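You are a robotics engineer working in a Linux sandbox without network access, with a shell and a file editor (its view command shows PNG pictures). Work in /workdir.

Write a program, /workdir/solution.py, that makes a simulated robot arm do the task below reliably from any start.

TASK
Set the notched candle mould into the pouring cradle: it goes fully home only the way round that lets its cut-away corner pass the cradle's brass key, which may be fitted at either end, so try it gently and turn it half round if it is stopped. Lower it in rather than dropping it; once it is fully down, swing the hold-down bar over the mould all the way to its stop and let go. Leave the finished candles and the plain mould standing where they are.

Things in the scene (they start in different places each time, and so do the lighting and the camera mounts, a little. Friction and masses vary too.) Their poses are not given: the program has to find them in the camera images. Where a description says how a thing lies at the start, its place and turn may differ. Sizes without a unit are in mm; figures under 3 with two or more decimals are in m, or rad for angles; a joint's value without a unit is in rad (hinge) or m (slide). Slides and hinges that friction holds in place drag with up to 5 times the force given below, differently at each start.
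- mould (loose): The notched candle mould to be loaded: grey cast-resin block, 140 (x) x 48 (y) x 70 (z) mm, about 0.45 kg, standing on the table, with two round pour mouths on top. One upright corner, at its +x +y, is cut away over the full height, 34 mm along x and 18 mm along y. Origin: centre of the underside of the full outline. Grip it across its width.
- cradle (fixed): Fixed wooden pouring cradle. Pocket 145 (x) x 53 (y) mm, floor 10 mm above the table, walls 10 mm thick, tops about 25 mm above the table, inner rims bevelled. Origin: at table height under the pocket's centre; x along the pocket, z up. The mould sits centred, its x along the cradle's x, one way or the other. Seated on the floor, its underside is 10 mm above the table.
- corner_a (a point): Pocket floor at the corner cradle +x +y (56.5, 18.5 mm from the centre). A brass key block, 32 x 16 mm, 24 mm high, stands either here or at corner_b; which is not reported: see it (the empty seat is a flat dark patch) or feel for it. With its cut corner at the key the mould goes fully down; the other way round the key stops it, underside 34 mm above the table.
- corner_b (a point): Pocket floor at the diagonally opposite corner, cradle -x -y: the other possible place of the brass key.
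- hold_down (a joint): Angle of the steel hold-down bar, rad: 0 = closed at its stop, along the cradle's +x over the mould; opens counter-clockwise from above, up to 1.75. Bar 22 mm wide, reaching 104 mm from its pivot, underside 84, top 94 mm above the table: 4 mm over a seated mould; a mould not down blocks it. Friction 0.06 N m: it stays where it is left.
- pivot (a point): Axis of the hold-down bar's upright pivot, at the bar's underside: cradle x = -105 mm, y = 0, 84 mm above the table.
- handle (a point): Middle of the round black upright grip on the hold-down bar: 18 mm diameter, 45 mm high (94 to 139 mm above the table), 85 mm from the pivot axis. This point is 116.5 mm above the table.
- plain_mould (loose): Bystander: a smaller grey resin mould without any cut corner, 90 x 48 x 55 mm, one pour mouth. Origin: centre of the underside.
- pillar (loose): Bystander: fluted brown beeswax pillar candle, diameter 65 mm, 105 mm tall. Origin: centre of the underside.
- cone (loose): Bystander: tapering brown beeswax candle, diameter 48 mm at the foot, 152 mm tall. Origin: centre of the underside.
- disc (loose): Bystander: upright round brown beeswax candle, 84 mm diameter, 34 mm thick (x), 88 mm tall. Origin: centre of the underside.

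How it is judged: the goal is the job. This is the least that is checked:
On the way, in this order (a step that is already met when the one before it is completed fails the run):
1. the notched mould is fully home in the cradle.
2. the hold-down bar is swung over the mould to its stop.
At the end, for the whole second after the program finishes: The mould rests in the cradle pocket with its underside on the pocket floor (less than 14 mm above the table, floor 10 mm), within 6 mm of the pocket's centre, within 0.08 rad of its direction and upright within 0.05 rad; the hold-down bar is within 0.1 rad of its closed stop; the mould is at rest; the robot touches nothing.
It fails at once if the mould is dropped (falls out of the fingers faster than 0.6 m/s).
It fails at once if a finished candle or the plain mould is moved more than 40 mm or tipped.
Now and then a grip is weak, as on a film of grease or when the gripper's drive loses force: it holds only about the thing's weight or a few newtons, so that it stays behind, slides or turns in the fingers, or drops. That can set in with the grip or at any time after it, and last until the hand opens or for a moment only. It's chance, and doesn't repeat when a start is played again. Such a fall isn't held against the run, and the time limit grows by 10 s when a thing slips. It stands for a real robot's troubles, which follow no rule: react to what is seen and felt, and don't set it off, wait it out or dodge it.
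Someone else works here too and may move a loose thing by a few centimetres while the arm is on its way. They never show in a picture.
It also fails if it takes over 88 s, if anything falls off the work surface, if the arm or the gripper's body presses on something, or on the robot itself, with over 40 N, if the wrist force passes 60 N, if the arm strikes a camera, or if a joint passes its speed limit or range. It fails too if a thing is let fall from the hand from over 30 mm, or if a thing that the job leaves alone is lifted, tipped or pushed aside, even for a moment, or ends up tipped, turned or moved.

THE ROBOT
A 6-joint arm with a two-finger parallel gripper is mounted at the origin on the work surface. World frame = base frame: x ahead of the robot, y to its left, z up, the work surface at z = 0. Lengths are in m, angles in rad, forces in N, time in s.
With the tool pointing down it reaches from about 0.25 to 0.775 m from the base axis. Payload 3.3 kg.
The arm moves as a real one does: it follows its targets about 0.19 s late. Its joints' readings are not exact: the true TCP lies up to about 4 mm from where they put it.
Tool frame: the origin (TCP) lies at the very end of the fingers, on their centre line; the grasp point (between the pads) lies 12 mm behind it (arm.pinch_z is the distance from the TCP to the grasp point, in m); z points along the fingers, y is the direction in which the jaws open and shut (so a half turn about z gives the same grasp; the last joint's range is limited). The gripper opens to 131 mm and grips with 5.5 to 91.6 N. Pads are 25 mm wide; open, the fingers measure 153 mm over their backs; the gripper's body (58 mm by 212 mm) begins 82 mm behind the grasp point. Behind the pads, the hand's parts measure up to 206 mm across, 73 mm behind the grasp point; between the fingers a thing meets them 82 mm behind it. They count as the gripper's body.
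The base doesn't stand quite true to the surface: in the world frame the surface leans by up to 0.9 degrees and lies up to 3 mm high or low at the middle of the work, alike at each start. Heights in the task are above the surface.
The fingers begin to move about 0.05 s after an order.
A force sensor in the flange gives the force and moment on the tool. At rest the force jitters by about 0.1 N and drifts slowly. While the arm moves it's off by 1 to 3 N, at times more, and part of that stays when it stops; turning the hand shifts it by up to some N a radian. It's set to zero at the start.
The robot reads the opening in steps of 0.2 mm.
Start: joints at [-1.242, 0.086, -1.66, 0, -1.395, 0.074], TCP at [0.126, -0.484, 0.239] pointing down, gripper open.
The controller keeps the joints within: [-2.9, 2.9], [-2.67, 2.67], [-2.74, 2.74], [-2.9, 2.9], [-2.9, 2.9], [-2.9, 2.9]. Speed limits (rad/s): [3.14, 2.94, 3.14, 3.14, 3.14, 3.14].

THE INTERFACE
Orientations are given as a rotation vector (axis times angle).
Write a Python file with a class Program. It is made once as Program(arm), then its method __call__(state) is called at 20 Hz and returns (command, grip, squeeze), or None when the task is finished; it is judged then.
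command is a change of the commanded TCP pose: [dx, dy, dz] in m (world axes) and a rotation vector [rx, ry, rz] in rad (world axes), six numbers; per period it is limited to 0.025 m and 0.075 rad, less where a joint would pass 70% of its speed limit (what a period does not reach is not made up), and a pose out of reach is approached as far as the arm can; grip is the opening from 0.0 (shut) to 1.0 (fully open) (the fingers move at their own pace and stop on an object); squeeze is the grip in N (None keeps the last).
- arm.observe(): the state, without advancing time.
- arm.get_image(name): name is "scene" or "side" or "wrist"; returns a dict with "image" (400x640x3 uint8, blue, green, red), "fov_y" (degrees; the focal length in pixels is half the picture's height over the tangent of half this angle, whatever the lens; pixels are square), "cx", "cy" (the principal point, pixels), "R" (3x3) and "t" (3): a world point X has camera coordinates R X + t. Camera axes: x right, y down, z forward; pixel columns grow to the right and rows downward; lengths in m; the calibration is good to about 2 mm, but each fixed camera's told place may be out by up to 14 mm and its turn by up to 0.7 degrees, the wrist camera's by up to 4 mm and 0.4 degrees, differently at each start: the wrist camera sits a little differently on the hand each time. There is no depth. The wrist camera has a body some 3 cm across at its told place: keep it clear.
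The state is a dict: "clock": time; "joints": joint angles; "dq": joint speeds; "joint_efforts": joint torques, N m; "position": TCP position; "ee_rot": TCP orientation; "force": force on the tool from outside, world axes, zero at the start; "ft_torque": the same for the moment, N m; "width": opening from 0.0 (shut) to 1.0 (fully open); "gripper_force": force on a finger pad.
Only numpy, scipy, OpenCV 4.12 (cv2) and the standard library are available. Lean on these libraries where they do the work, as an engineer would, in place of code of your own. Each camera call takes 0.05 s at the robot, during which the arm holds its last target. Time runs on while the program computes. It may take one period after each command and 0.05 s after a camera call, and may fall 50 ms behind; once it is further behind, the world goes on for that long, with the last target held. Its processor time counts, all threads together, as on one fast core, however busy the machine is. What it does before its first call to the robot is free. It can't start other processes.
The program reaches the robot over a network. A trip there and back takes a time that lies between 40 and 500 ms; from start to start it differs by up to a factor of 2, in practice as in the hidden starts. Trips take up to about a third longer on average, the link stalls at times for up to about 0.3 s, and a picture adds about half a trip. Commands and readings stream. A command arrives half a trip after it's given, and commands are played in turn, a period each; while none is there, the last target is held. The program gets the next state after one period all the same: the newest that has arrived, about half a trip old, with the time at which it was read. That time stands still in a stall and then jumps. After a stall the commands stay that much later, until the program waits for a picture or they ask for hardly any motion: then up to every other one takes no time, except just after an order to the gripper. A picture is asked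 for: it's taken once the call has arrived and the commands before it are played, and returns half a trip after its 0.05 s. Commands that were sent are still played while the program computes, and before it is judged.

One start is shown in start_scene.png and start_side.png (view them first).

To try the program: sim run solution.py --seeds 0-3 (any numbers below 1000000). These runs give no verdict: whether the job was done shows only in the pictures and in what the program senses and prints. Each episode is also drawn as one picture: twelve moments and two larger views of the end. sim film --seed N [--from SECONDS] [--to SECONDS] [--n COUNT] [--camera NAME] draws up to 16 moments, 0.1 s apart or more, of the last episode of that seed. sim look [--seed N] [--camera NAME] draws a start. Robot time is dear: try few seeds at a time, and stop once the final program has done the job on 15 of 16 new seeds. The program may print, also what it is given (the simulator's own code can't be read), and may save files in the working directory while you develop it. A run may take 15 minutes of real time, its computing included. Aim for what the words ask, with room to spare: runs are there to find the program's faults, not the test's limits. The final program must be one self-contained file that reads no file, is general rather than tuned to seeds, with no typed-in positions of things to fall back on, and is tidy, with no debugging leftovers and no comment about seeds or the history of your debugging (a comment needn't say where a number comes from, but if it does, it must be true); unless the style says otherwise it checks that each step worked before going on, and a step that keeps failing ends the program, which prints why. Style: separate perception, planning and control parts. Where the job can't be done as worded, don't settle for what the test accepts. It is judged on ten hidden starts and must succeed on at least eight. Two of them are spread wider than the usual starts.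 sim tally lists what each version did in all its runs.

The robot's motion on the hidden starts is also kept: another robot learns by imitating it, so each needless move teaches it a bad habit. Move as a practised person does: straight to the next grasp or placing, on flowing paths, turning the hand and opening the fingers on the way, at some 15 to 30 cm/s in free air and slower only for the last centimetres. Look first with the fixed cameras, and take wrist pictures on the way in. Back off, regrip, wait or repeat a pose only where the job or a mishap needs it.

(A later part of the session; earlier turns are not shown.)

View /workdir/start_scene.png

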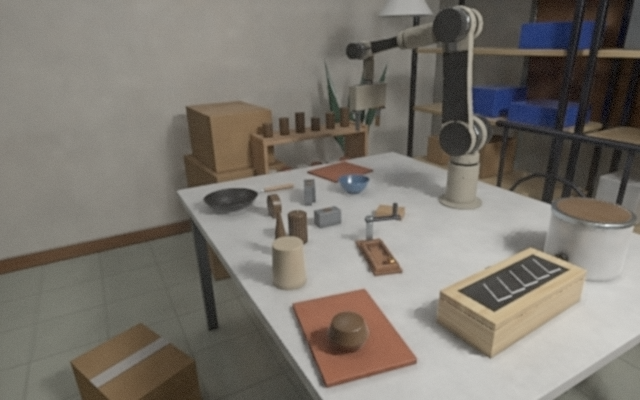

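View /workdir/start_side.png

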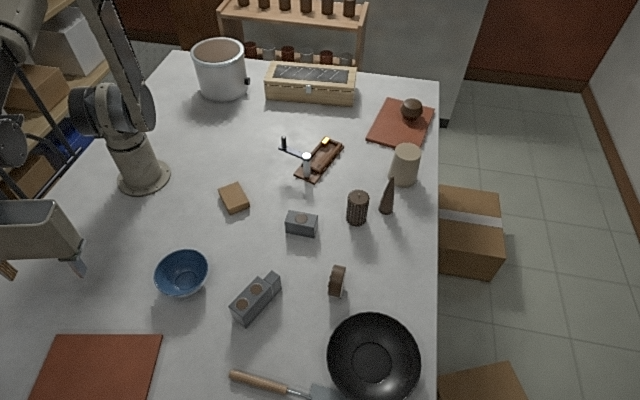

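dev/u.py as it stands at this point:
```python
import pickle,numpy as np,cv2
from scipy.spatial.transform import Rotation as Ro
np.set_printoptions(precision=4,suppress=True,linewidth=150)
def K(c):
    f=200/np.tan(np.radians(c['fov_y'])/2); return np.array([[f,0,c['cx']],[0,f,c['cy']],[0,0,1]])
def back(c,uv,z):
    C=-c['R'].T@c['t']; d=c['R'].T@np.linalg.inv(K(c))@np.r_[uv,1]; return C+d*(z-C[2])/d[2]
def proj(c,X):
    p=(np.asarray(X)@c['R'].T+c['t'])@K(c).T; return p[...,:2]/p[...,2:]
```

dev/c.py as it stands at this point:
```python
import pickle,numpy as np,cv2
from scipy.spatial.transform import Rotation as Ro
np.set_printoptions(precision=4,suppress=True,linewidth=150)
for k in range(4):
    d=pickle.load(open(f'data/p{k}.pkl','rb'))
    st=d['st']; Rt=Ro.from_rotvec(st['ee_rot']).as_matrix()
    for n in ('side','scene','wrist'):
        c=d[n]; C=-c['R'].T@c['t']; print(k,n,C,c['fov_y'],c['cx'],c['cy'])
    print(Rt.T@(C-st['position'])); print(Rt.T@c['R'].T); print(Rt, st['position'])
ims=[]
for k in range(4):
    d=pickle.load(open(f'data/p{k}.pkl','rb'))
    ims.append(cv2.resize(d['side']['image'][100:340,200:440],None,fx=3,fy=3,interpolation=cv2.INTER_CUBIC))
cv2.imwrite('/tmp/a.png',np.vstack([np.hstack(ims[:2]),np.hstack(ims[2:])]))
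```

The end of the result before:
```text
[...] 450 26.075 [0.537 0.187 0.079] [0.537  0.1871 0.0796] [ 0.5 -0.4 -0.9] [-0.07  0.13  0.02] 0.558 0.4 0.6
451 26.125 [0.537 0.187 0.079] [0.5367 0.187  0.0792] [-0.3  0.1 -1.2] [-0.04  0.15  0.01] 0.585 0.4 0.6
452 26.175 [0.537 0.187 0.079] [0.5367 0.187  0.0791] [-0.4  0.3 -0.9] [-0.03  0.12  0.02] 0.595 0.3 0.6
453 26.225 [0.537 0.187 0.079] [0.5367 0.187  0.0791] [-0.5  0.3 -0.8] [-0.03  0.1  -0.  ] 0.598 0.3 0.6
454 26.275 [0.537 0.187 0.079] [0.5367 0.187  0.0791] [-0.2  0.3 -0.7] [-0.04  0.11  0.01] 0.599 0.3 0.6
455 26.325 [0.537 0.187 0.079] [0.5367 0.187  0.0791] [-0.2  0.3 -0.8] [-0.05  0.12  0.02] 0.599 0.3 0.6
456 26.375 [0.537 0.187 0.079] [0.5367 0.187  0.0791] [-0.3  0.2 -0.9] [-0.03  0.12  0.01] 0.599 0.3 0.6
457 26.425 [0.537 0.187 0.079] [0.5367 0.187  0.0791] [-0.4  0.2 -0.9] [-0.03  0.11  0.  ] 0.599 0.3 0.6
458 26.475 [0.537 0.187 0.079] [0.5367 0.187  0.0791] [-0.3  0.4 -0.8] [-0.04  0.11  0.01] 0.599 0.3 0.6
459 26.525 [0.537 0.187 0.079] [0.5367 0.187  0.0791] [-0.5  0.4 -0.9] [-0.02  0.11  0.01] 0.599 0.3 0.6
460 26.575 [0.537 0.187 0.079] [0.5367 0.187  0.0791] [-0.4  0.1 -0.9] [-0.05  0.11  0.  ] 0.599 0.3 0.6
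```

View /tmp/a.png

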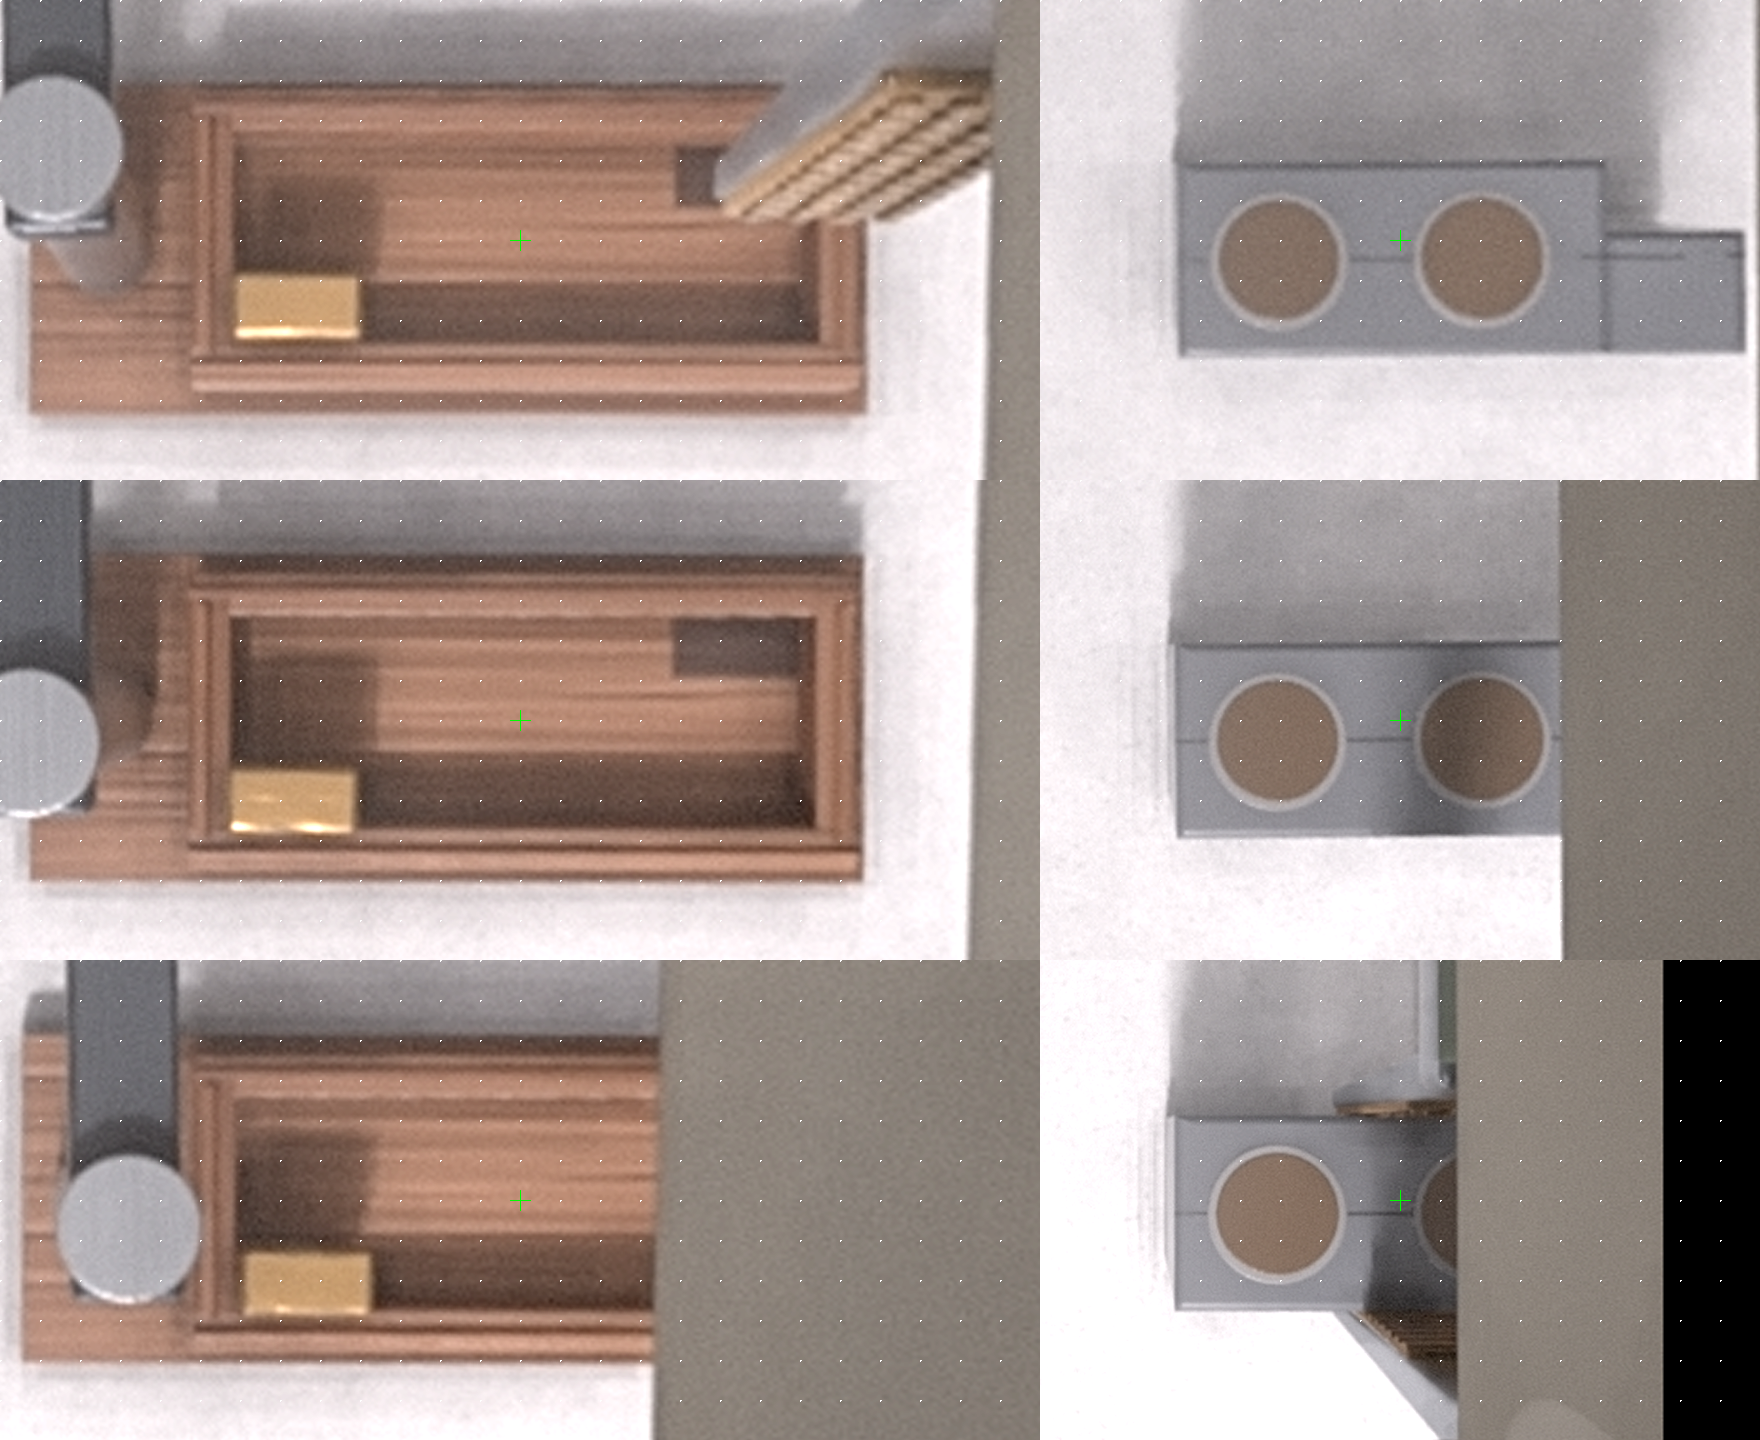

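```bash
cd /workdir; cat > dev/p1.py <<'E'
"""Set the notched candle mould into the pouring cradle and close the hold-down bar.

The file has four parts: the known shapes, perception (pictures to poses), planning
(poses to grasps and paths) and control (paths and force guards to commands).  Program
strings them together.  Lengths are in m, angles in rad; a pose is a 4x4 matrix.
"""
from collections import deque
from dataclasses import dataclass
from itertools import product

import cv2
import numpy as np
from scipy import fft
from scipy.ndimage import gaussian_filter1d
from scipy.spatial.transform import Rotation

cv2.setNumThreads(1)

# ======================================================================================
# Known shapes
# ======================================================================================

MOULD_X, MOULD_Y, MOULD_H = 0.070, 0.024, 0.070     # half length, half width, height
NOTCH_X, NOTCH_Y = 0.036, 0.006                     # inner corner of the cut
MOUTHS_X, MOUTH_R = (-0.0453, 0.0057), 0.015
BALANCE_X = -0.005                                  # the mould's centre of mass

PLATE_X, PLATE_Y = (-0.125, 0.0895), 0.0425         # the cradle's base plate
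POCKET_X, POCKET_Y, WALL = 0.0725, 0.0265, 0.010
FLOOR_Z, WALL_Z, KEY_Z = 0.010, 0.025, 0.034
KEY_X, KEY_Y = 0.0565, 0.0185
PIVOT_X, CAP_R, CAP_Z = -0.105, 0.014, 0.101
BAR_LENGTH, BAR_Y, BAR_Z, BAR_OPEN = 0.104, 0.011, (0.084, 0.094), 1.75
HANDLE_X, HANDLE_R, HANDLE_Z = 0.085, 0.009, 0.139

CONE = (0.024, 0.002, 0.152)                        # foot radius, top radius, height
PILLAR = (0.0325, 0.0325, 0.105)

FULL_OPENING = 0.131
PAD_X, FINGER_T = 0.0125, 0.011                     # half width, thickness
BODY_X, BODY_Y = 0.029, 0.106                       # half sizes of the gripper's body
BODY_Z, CARRIER_Z = 0.0935, 0.0845                  # from the TCP back to body and carriers
CARRIER_Y = 0.0375                                  # a carrier's reach beyond its pad


def pose(x=0.0, y=0.0, z=0.0, yaw=0.0):
    c, s = np.cos(yaw), np.sin(yaw)
    return np.array([[c, -s, 0, x], [s, c, 0, y], [0, 0, 1, z], [0, 0, 0, 1.0]])


def rigid(rotvec, shift=(0, 0, 0)):
    T = np.eye(4)
    T[:3, :3], T[:3, 3] = Rotation.from_rotvec(rotvec).as_matrix(), shift
    return T


def apply(T, points):
    return np.asarray(points) @ T[:3, :3].T + T[:3, 3]


def yaw_of(T):
    return np.arctan2(T[1, 0], T[0, 0])


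def tilt_of(T):
    return np.arccos(np.clip(T[2, 2], -1, 1))


def wrap(angle):
    return (angle + np.pi) % (2 * np.pi) - np.pi


def bar_pose(cradle, angle):
    return cradle @ pose(PIVOT_X, yaw=angle)


inv = np.linalg.inv

# ======================================================================================
# Perception
# ======================================================================================

PLAIN, OUTLINE, DISC = 0, 1, 2      # edges: any contrast, brown outline, brown on its left


def polyline(corners, kind=PLAIN, closed=True, step=0.004):
    """Edge samples as rows of (point, tangent, kind)."""
    corners = np.array(corners, float)
    rows = []
    for a, b in zip(corners if closed else corners[:-1], np.roll(corners, -1, 0)):
        length = np.linalg.norm(b - a)
        n = max(1, round(length / step))
        rows += [np.r_[a + (b - a) * (i + 0.5) / n, (b - a) / length, kind] for i in range(n)]
    return np.array(rows)


def ring(x, y, z, radius, kind=PLAIN, n=24):
    a = np.arange(n) * 2 * np.pi / n
    c, s, one = np.cos(a), np.sin(a), np.ones(n)
    return np.c_[x + radius * c, y + radius * s, z * one, -s, c, 0 * one, kind * one]


def level(outline, z, kind=PLAIN):
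    return polyline([(x, y, z) for x, y in outline], kind)


def prism(outline, low, high, kind=PLAIN):
    uprights = [polyline([(x, y, low), (x, y, high)], kind, False) for x, y in outline]
    return np.vstack([level(outline, low, kind), level(outline, high, kind), *uprights])


def rectangle(x0, x1, half_y):
    return [(x0, -half_y), (x1, -half_y), (x1, half_y), (x0, half_y)]


@dataclass
class Shape:
    """Edges that show in a picture, and the boxes (low, high corner) that hide them."""
    edges: np.ndarray
    boxes: list

    def at(self, T):
        return [(inv(T), np.array(self.boxes))]


MOULD_OUTLINE = [(-MOULD_X, -MOULD_Y), (MOULD_X, -MOULD_Y), (MOULD_X, NOTCH_Y),
                 (NOTCH_X, NOTCH_Y), (NOTCH_X, MOULD_Y), (-MOULD_X, MOULD_Y)]
MOULD = Shape(
    np.vstack([prism(MOULD_OUTLINE, 0, MOULD_H)]
              + [ring(x, 0, MOULD_H, MOUTH_R, DISC) for x in MOUTHS_X]),
    [[(-MOULD_X, -MOULD_Y, 0), (NOTCH_X, MOULD_Y, MOULD_H)],
     [(-MOULD_X, -MOULD_Y, 0), (MOULD_X, NOTCH_Y, MOULD_H)]])
CRADLE = Shape(
    np.vstack([prism(rectangle(*PLATE_X, PLATE_Y), 0, FLOOR_Z, OUTLINE),
               level(rectangle(-POCKET_X - WALL, POCKET_X + WALL, POCKET_Y + WALL),
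                     WALL_Z, OUTLINE),
               level(rectangle(-POCKET_X, POCKET_X, POCKET_Y), WALL_Z),
               ring(PIVOT_X, 0, CAP_Z, CAP_R)]),
    [[(PLATE_X[0], -PLATE_Y, 0), (PLATE_X[1], PLATE_Y, FLOOR_Z)],
     [(-POCKET_X - WALL, -POCKET_Y - WALL, 0), (POCKET_X + WALL, POCKET_Y + WALL, WALL_Z)]])
POST = Shape(None, [[(PIVOT_X - CAP_R, -CAP_R, 0), (PIVOT_X + CAP_R, CAP_R, CAP_Z)]])
BAR = Shape(
    np.vstack([polyline([(CAP_R, -BAR_Y, BAR_Z[1]), (BAR_LENGTH, -BAR_Y, BAR_Z[1]),
                         (BAR_LENGTH, BAR_Y, BAR_Z[1]), (CAP_R, BAR_Y, BAR_Z[1])], closed=False),
               ring(HANDLE_X, 0, HANDLE_Z, HANDLE_R)]),
    [[(-CAP_R, -BAR_Y, BAR_Z[0]), (BAR_LENGTH, BAR_Y, BAR_Z[1])],
     [(HANDLE_X - HANDLE_R, -HANDLE_R, BAR_Z[1]), (HANDLE_X + HANDLE_R, HANDLE_R, HANDLE_Z)]])


def hand_shape(opening, grow=0.003):
    """The gripper in the tool frame, a little oversize."""
    boxes = [[(-BODY_X - grow, -BODY_Y, -0.17), (BODY_X + grow, BODY_Y, -BODY_Z + grow)]]
    for side in (-1, 1):
        for half_x, reach, low in ((PAD_X, FINGER_T, 0), (BODY_X, CARRIER_Y, -CARRIER_Z)):
            y = sorted([side * (opening / 2 - grow), side * (opening / 2 + reach + grow)])
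            boxes.append([(-half_x - grow, y[0], -BODY_Z), (half_x + grow, y[1], low + grow)])
    return Shape(None, boxes)


def sight_blocked(eye, points, solids, reach=1.0, shrink=0.0):
    """Whether the ray from the eye meets a solid before `reach` times the way to each point."""
    blocked = np.zeros(len(points), bool)
    for to_local, boxes in solids:
        origin = apply(to_local, eye)
        ray = (apply(to_local, points) - origin).T + 1e-12
        a = (boxes[:, 0] + shrink - origin)[:, :, None] / ray
        b = (boxes[:, 1] - shrink - origin)[:, :, None] / ray
        enter, leave = np.minimum(a, b).max(1), np.maximum(a, b).min(1)
        blocked |= ((enter < leave) & (enter < reach) & (leave > 0)).any(0)
    return blocked


def redness(bgr):
    return (bgr[..., 2] - bgr[..., 0]) / (bgr[..., 2] + bgr[..., 0] + 20)


class View:
    """A calibrated picture."""

    def __init__(self, shot):
        self.image = shot["image"].astype(np.float32)
        self.R, self.t = np.array(shot["R"]), np.array(shot["t"])
        self.focal = self.image.shape[0] / 2 / np.tan(np.radians(shot["fov_y"]) / 2)
        self.centre = np.array([shot["cx"], shot["cy"]])
        self.eye = -self.R.T @ self.t
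        self.pose = np.block([[self.R.T, self.eye[:, None]], [np.eye(4)[3]]])
        self.solids = []        # what is known to stand in the way

    def project(self, points):
        p = points @ self.R.T + self.t
        return self.centre + self.focal * p[..., :2] / np.maximum(p[..., 2:], 1e-3)

    def shows(self, pixels, border=4):
        limit = np.array(self.image.shape[1::-1]) - border
        return ((pixels > border) & (pixels < limit)).all(-1)

    def sample(self, pixels, image=None):
        """Values at a two-dimensional array of pixel positions."""
        return cv2.remap(self.image if image is None else image, pixels.astype(np.float32),
                         None, cv2.INTER_LINEAR, borderMode=cv2.BORDER_REPLICATE)

    def from_above(self, corner, cell, size, z):
        """The picture redrawn on the level plane z; rows run along y, columns along x."""
        K = np.array([[self.focal, 0, self.centre[0]], [0, self.focal, self.centre[1]], [0, 0, 1]])
        H = K @ np.c_[self.R[:, :2] * cell, self.R @ np.r_[corner, z] + self.t]
        return cv2.warpPerspective(cv2.GaussianBlur(self.image, (3, 3), 0.6), H, size[::-1],
                                   flags=cv2.INTER_LINEAR | cv2.WARP_INVERSE_MAP,
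                                   borderMode=cv2.BORDER_REPLICATE)


class TemplateSearch:
    """Finds a flat pattern at a known height, at any place and turn, by correlation."""
    CELL = 0.003

    def __init__(self, size, z, points, weights, field, turns, oriented):
        self.size, self.z, self.field, self.turns = size, z, field, turns
        self.spectra = []
        for turn in turns:
            cells = np.round(points @ pose(yaw=turn)[:2, :2].T / self.CELL).astype(int)
            canvas = np.zeros(size, np.complex64)
            np.add.at(canvas, (cells[:, 1], cells[:, 0]),
                      weights * (np.exp(2j * turn) if oriented else 1))
            self.spectra.append(fft.fft2(canvas).conj())

    def __call__(self, view, centre, count):
        """The best (x, y, yaw) about a centre."""
        corner = np.asarray(centre) - np.array(self.size[::-1]) / 2 * self.CELL
        spectrum = fft.fft2(self.field(view.from_above(corner, self.CELL, self.size, self.z)))
        peaks = []
        for turn, template in zip(self.turns, self.spectra):
            score = np.ascontiguousarray(fft.ifft2(spectrum * template, overwrite_x=True).real)
            for _ in range(2):
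                _, best, _, cell = cv2.minMaxLoc(score)
                peaks.append((best, *(corner + np.array(cell) * self.CELL), turn))
                cv2.circle(score, cell, 4, 0.0, -1)
        found = []
        for _, x, y, yaw in sorted(peaks, reverse=True):
            if all(np.hypot(x - a, y - b) > 0.012 or abs(wrap(yaw - c)) > 0.25
                   for a, b, c in found):
                found.append((x, y, yaw))
                if len(found) == count:
                    break
        return found


def edge_field(bgr):
    """Edge direction (as a doubled angle) with a strength that saturates."""
    field = np.zeros(bgr.shape[:2], np.complex64)
    energy = 0.02 ** 2
    for layer in (np.log(bgr.sum(2) + 30), 1.5 * redness(bgr)):
        gx, gy = (cv2.Sobel(layer, -1, *order, scale=1 / 8) for order in ((1, 0), (0, 1)))
        field += (gx + 1j * gy) ** 2
        energy = energy + gx * gx + gy * gy
    return field / energy


def brown_field(bgr):
    red = redness(bgr)
    return np.clip((red - np.median(red[::4, ::4]) - 0.03) / 0.1, 0, 1).astype(np.complex64)


def outline_search(shape, rest, size):
    """Search for the top face of a shape that lies on the table as `rest`."""
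    points, tangents = apply(rest, shape.edges[:, :3]), shape.edges[:, 3:6] @ rest[:3, :3].T
    z = points[:, 2].max()
    top = points[:, 2] > z - 1e-4
    normals = -tangents[top, 1] + 1j * tangents[top, 0]
    return TemplateSearch(size, z, points[top, :2], normals ** 2, edge_field,
                          np.radians(np.arange(0, 360, 6)), True)


def plate_search(size):
    """Search for a brown patch of the size of the cradle's plate; gives the patch's middle."""
    half = np.array([(PLATE_X[1] - PLATE_X[0]) / 2, PLATE_Y])
    points = np.array(list(product(*(np.arange(-h - 0.02, h + 0.02, 0.001) for h in half))))
    weights = np.where((np.abs(points) < half).all(1), 1.0, -1.0)
    return TemplateSearch(size, 0.015, points, weights, brown_field,
                          np.radians(np.arange(0, 180, 5)), False)


@dataclass
class Fit:
    pose: np.ndarray
    score: float        # how well the edges in view are borne out, 0 to 1
    count: int          # edge samples in view


class EdgeMatcher:
    """Compares the edges of a shape with a picture, near a given pose."""
    STEP = 0.5          # pixels between samples across an edge

    def __init__(self, view, shape, T, solids=(), stride=1):
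        self.view = view
        edges = shape.edges[::stride]
        points, tangents = apply(T, edges[:, :3]), edges[:, 3:6] @ T[:3, :3].T
        rays = points - view.eye
        rays /= np.linalg.norm(rays, axis=1, keepdims=True)
        left = np.cross(tangents, rays)
        own = shape.at(T)
        on_left, on_right = (sight_blocked(view.eye, points + side * 0.001 * left, own, np.inf)
                             for side in (1, -1))
        # Which way the brown lies from each edge: +1 left, -1 right, 0 no matter.
        brown = np.select([edges[:, 6] == DISC, edges[:, 6] == OUTLINE],
                          [1, on_left.astype(int) - on_right], 0)
        seen = (view.shows(view.project(points)) & (np.linalg.norm(left, axis=1) > 0.4)
                & ((edges[:, 6] != OUTLINE) | (brown != 0))
                & ~sight_blocked(view.eye, points, own, shrink=0.0002)
                & ~sight_blocked(view.eye, points, [*view.solids, *solids], shrink=0.0002))
        self.edges, self.brown = edges[seen], brown[seen]

    def profiles(self, T, reach):
        """Pixels, left normals, and edge strength at offsets along these normals."""
        points = apply(T, self.edges[:, :3])
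        pixels = self.view.project(points)
        along = self.view.project(points + 0.0013 * self.edges[:, 3:6] @ T[:3, :3].T) - pixels
        normals = along[:, ::-1] * [1, -1] / np.linalg.norm(along, axis=1, keepdims=True)
        offsets = np.arange(-reach - 2, reach + 2.01, self.STEP)
        line = pixels[:, None] + offsets[:, None] * normals[:, None]
        bgr = sum(self.view.sample(line + k * along[:, None]) for k in (-1, 0, 1)) / 3
        grey, red = bgr.sum(2), redness(bgr)
        grey = grey / (grey.mean(1, keepdims=True) + 30)
        d_grey, d_red = (gaussian_filter1d(v, 1.0, axis=1, order=1)[:, 4:-4] / self.STEP
                         for v in (grey, red))
        strength = np.hypot(d_grey, 1.5 * d_red)
        step = (red[:, 7:-1] - red[:, 1:-7]) * self.brown[:, None]
        strength *= np.where(self.brown[:, None] != 0, np.clip(step / 0.12, 0.02, 1), 1)
        return pixels, normals, offsets[4:-4], strength

    def score(self, T):
        if len(self.edges) < 8:
            return 0.0
        strength = self.profiles(T, 0.5)[3].max(1)
        return float(np.mean(strength ** 2 / (strength ** 2 + 0.035 ** 2)))

    def refine(self, T, expected, sigma, reaches):
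        """Gauss-Newton on edge distances; sigma (shifts, then turns about the world axes)
        says how far the pose is likely to lie from the expected one."""
        if len(self.edges) < 8:
            return T
        view, stiffness = self.view, 1 / np.square(sigma)
        for reach in reaches:
            pixels, normals, offsets, strength = self.profiles(T, reach)
            peak = np.argmax(strength * np.exp(-0.5 * (offsets / reach) ** 2), 1)
            peak, row = np.clip(peak, 1, len(offsets) - 2), np.arange(len(peak))
            before, top, after = (strength[row, peak + k] for k in (-1, 0, 1))
            bend = np.minimum(before - 2 * top + after, -1e-6)
            miss = offsets[peak] + self.STEP * np.clip((before - after) / (2 * bend), -1, 1)
            points = apply(T, self.edges[:, :3])
            depth = (points @ view.R.T + view.t)[:, 2:]
            slope = np.c_[normals * view.focal,
                          -np.sum(normals * (pixels - view.centre), 1)] / depth @ view.R
            J = np.c_[slope, np.cross(points - T[:3, 3], slope)]
            off = np.r_[(T - expected)[:3, 3],
                        Rotation.from_matrix(T[:3, :3] @ expected[:3, :3].T).as_rotvec()]
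            move = np.zeros(6)
            for _ in range(3):
                weight = top ** 2 / (top ** 2 + 0.035 ** 2) / (
                    1 + ((miss - J @ move) / (0.35 * reach)) ** 2)
                move = np.linalg.solve(J.T * weight @ J + np.diag(stiffness),
                                       J.T @ (weight * miss) - stiffness * off)
            T = np.block([[Rotation.from_rotvec(move[3:]).as_matrix() @ T[:3, :3],
                           (T[:3, 3] + move[:3])[:, None]], [T[3]]])
        return T


def best_fit(view, shape, guesses, sigma, solids=lambda T: (), reach=3, keep=2):
    """Fit a shape from each guess, and return the best fit."""
    rough = []
    for guess in guesses:
        matcher = EdgeMatcher(view, shape, guess, solids(guess), stride=2)
        T = matcher.refine(guess, guess, sigma, (reach, reach * 2 // 3))
        count = len(matcher.edges)
        rough.append((matcher.score(T) * count / (count + 10), T, guess))
    fits = []
    for _, T, guess in sorted(rough, key=lambda item: -item[0])[:keep]:
        matcher = EdgeMatcher(view, shape, T, solids(T))
        T = matcher.refine(T, guess, sigma, (2, 1.5, 1.5))
        fits.append(Fit(T, matcher.score(T), len(matcher.edges)))
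    return max(fits, key=lambda fit: fit.score * fit.count / (fit.count + 20))


def find_candle(view, size, centre, half_span):
    """Place (x, y) and score of an upright brown solid of revolution."""
    foot, top, height = size
    brown = brown_field(cv2.GaussianBlur(view.image, (3, 3), 0.7)).real.copy()
    grey = np.log(view.image.sum(2) + 30)
    layers = np.dstack([brown, grey])
    z = np.linspace(0.1, 0.9, 9) * height
    radius = foot + (top - foot) * z / height
    for cell in (0.005, 0.001):
        grid = np.stack(np.meshgrid(*(np.arange(c - h, c + h, cell)
                                      for c, h in zip(centre, half_span))), -1).reshape(-1, 2)
        core = view.project(np.c_[grid, np.full(len(grid), 0.5 * height)])
        grid = grid[np.argsort(-view.sample(core.reshape(-1, 10, 2) if len(grid) % 10 == 0 else core[:0].reshape(0,10,2), brown).ravel())] if False else grid
        cells = np.round(core).astype(int)
        ok = view.shows(core)
        ok[ok] = brown[cells[ok, 1], cells[ok, 0]] > 0.2
        if not ok.any():
            return None, 0.0
        grid = grid[ok]
        across = (grid - view.eye[:2])[:, ::-1] * [1, -1]
        across /= np.linalg.norm(across, axis=1, keepdims=True)

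        def at(offset, z=z):
            xy = grid[:, None] + across[:, None] * offset[:, None]
            return view.sample(view.project(np.dstack([xy, np.broadcast_to(z, xy.shape[:2])])), layers)
        score = 0
        for side in (-1, 1):
            inner, outer = at(side * np.maximum(radius - 0.004, 0)), at(side * (radius + 0.005))
            score = score + (inner[..., 0] * np.clip((outer[..., 1] - inner[..., 1]) / 0.5, 0, 1)).mean(1) / 2
        centre, half_span = grid[np.argmax(score)], (0.006, 0.006)
    return centre, float(score.max())
E
cat > dev/t1.py <<'E'
import sys,time,glob; sys.path.insert(0,'dev')
from u import *
from p1 import *
S=[pickle.load(open(f'data/p{k}.pkl','rb')) for k in range(4)]
def mean(n):
    R=Ro.from_matrix([s[n]['R'] for s in S]).mean().as_matrix(); C=np.mean([-s[n]['R'].T@s[n]['t'] for s in S],0)
    return dict(S[0][n],R=R,t=-R@C)
def draw(im,v,shape,T,col,sc,solids=()):
    m=EdgeMatcher(v,shape,T,solids)
    for p in v.project(apply(T,m.edges[:,:3])): cv2.circle(im,tuple(((p+.5)*sc-.5).round().astype(int)),1,col,-1)
if __name__=='__main__':
  shots=[s['side'] for s in S]+[dict(mean('side'),image=cv2.imread(f)) for f in sorted(glob.glob('looks/side_*'))]
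  ms=outline_search(MOULD,np.eye(4),(384,256)); ps=plate_search((384,256)); out=[]
  sig=[.02,.02,.003,.01,.01,.2]
  for i,s in enumerate(shots):
    v=View(s); t0=time.process_time()
    c=ms(v,(.52,0),12); t1=time.process_time()
    m=best_fit(v,MOULD,[pose(x,y,0,a) for x,y,a in c],sig,keep=3); t2=time.process_time()
    cc=ps(v,(.52,0),4)
    k=best_fit(v,CRADLE,[pose(x,y,0,a+f)@pose(-np.mean(PLATE_X)) for x,y,a in cc for f in (0,np.pi)],sig,POST.at);t3=time.process_time()
    cone=find_candle(v,CONE,(.52,0),(.42,.6));t4=time.process_time()
    j=np.argmin([np.hypot(x-m.pose[0,3],y-m.pose[1,3])+abs(wrap(a-yaw_of(m.pose)))*.05 for x,y,a in c])
    print(i,'%.2f %.2f %.2f %.2f'%(t1-t0,t2-t1,t3-t2,t4-t3),'m',j,m.pose[:3,3],'%.2f'%m.score,'c',k.pose[:3,3],'%.0f %.2f'%(np.degrees(yaw_of(k.pose)),k.score),cone)
    im=cv2.resize(s['image'],None,fx=2,fy=2,interpolation=cv2.INTER_CUBIC)
    draw(im,v,MOULD,m.pose,(0,255,0),2);draw(im,v,CRADLE,k.pose,(255,255,0),2,POST.at(k.pose))
    cv2.line(im,*[tuple((v.project(np.r_[cone[0],z])*2).astype(int)) for z in (0,.152)],(0,0,255),1)
    out.append(im[220:720,400:850])
  for b in range(0,len(out),16):
    o=out[b:b+16]; o+=[o[0]*0]*(-len(o)%4)
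    cv2.imwrite(f'/tmp/a{b//16}.png',np.vstack([np.hstack(o[i:i+4]) for i in range(0,len(o),4)]))
E
OMP_NUM_THREADS=1 OPENBLAS_NUM_THREADS=1 python3 dev/t1.py
```

View /tmp/a0.png

```text
0 0.03 0.03 0.04 0.03 m 0 [ 0.4967 -0.0649 -0.003 ] 0.96 c [ 0.6201  0.3114 -0.002 ] 72 0.97 (array([0.889, 0.449]), 0.49346253275871277)
1 0.03 0.03 0.04 0.03 m 0 [ 0.4662 -0.2188 -0.0025] 0.92 c [ 0.2594 -0.54    0.0009] 11 0.46 (array([0.818, 0.029]), 0.6913883686065674)
2 0.03 0.03 0.04 0.03 m 0 [ 0.5244 -0.2815 -0.0023] 0.90 c [ 0.5357  0.1897 -0.0022] 110 0.93 (array([0.787, 0.047]), 0.6957847476005554)
3 0.03 0.03 0.04 0.03 m 0 [ 0.5739 -0.1721 -0.0022] 0.96 c [ 0.5134  0.3096 -0.0017] 68 0.98 (array([0.808, 0.09 ]), 0.8309622406959534)
4 0.03 0.03 0.04 0.02 m 0 [ 0.6542 -0.0054 -0.0013] 0.77 c [ 0.2355 -0.532   0.0004] 1 0.25 (array([0.899, 0.385]), 0.34467875957489014)
5 0.03 0.03 0.04 0.02 m 0 [ 0.5031 -0.197  -0.003 ] 0.84 c [ 0.2707 -0.5298  0.0007] 10 0.47 (array([ 0.516, -0.569]), 0.5298659205436707)
6 0.03 0.03 0.04 0.03 m 0 [ 0.5737 -0.1024 -0.0058] 0.95 c [ 0.4991  0.3328 -0.003 ] 78 0.97 (array([0.749, 0.071]), 0.8121835589408875)
7 0.03 0.03 0.04 0.02 m 0 [ 0.4791 -0.0262 -0.0054] 0.94 c [ 0.6388  0.1555 -0.0049] 79 0.94 (array([ 0.781, -0.291]), 0.4550439119338989)
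8 0.03 0.03 0.04 0.02 m 0 [ 0.5627 -0.3089 -0.0047] 0.91 c [ 0.5091  0.1353 -0.0029] 106 0.92 (array([0.755, 0.058]), 0.5961847305297852)
9 0.03 0.03 0.04 0.02 m 0 [ 0.4034 -0.1714 -0.0051] 0.94 c [ 0.4876  0.2701 -0.0042] 69 0.94 (array([ 0.709, -0.253]), 0.5323445796966553)
10 0.03 0.03 0.04 0.03 m 0 [ 0.6143 -0.0777 -0.0019] 0.92 c [ 0.6196  0.2211 -0.0023] 81 0.96 (array([0.824, 0.039]), 0.7360227108001709)
11 0.03 0.03 0.04 0.02 m 0 [ 0.5473 -0.0914 -0.0012] 0.87 c [ 0.2545 -0.5385  0.0015] 12 0.47 (array([0.748, 0.064]), 0.520764946937561)
12 0.03 0.03 0.04 0.03 m 0 [ 0.5977 -0.0587 -0.006 ] 0.97 c [ 0.5943  0.2472 -0.0032] 73 0.94 (array([0.778, 0.036]), 0.776237964630127)
13 0.03 0.03 0.04 0.03 m 0 [ 0.4375 -0.2964 -0.0049] 0.96 c [ 0.6611  0.1261 -0.0042] 68 0.88 (array([ 0.771, -0.008]), 0.8098413348197937)
14 0.03 0.03 0.04 0.02 m 0 [ 0.6137 -0.0234 -0.0029] 0.88 c [0.6441 0.5308 0.0017] 21 0.67 (array([0.839, 0.014]), 0.7207103967666626)
15 0.03 0.03 0.04 0.02 m 0 [ 0.5414 -0.3038 -0.006 ] 0.96 c [0.6226 0.5601 0.0016] -3 0.63 (array([0.838, 0.066]), 0.645456075668335)
16 0.03 0.03 0.04 0.02 m 0 [ 0.5449 -0.2881 -0.0059] 0.90 c [0.7814 0.3942 0.0003] 78 0.44 (array([0.813, 0.045]), 0.39552611112594604)
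17 0.03 0.03 0.04 0.03 m 0 [ 0.5453 -0.0474 -0.0017] 0.78 c [ 0.2575 -0.5426  0.0004] 12 0.50 (array([0.855, 0.053]), 0.7348488569259644)
18 0.03 0.03 0.04 0.03 m 5 [ 0.5173  0.1561 -0.0009] 0.77 c [0.4266 0.5319 0.0012] -164 0.56 (array([0.811, 0.021]), 0.7570880651473999)
19 0.03 0.03 0.04 0.02 m 0 [ 0.5429 -0.1773 -0.0047] 0.89 c [ 0.5971  0.2627 -0.0026] 85 0.91 (array([ 0.49 , -0.566]), 0.3639099895954132)
20 0.03 0.03 0.04 0.02 m 0 [ 0.4962 -0.2279 -0.0038] 0.94 c [ 0.6268  0.2291 -0.004 ] 102 0.91 (array([0.851, 0.411]), 0.4819369316101074)
21 0.03 0.03 0.04 0.02 m 0 [ 0.4618 -0.1479 -0.0032] 0.93 c [ 0.5199  0.2019 -0.0047] 82 0.92 (array([0.769, 0.036]), 0.6541571617126465)
22 0.03 0.03 0.04 0.02 m 0 [ 0.603  -0.3808 -0.0028] 0.95 c [ 0.6445  0.2186 -0.005 ] 68 0.96 (array([ 0.819, -0.003]), 0.7792619466781616)
23 0.03 0.03 0.04 0.02 m 0 [ 0.4577 -0.1762 -0.005 ] 0.92 c [ 0.4774  0.307  -0.0044] 79 0.90 (array([0.88 , 0.361]), 0.3432573676109314)
24 0.03 0.03 0.04 0.03 m 0 [ 0.6279 -0.3409 -0.0019] 0.95 c [ 0.5252  0.1847 -0.0032] 94 0.94 (array([0.566, 0.113]), 0.6797664761543274)
25 0.03 0.03 0.04 0.02 m 0 [ 0.5224 -0.074  -0.0041] 0.90 c [ 0.6373  0.5295 -0.0004] -2 0.40 (array([0.81 , 0.039]), 0.6340621709823608)
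26 0.03 0.03 0.04 0.02 m 0 [ 0.5516 -0.1255 -0.0035] 0.88 c [ 0.234  -0.5409 -0.0022] 9 0.50 (array([0.912, 0.335]), 0.39836204051971436)
27 0.03 0.03 0.04 0.03 m 0 [ 0.4885 -0.1101 -0.0028] 0.80 c [ 0.2345 -0.5305 -0.0011] 10 0.51 (array([0.675, 0.509]), 0.3445441722869873)
```

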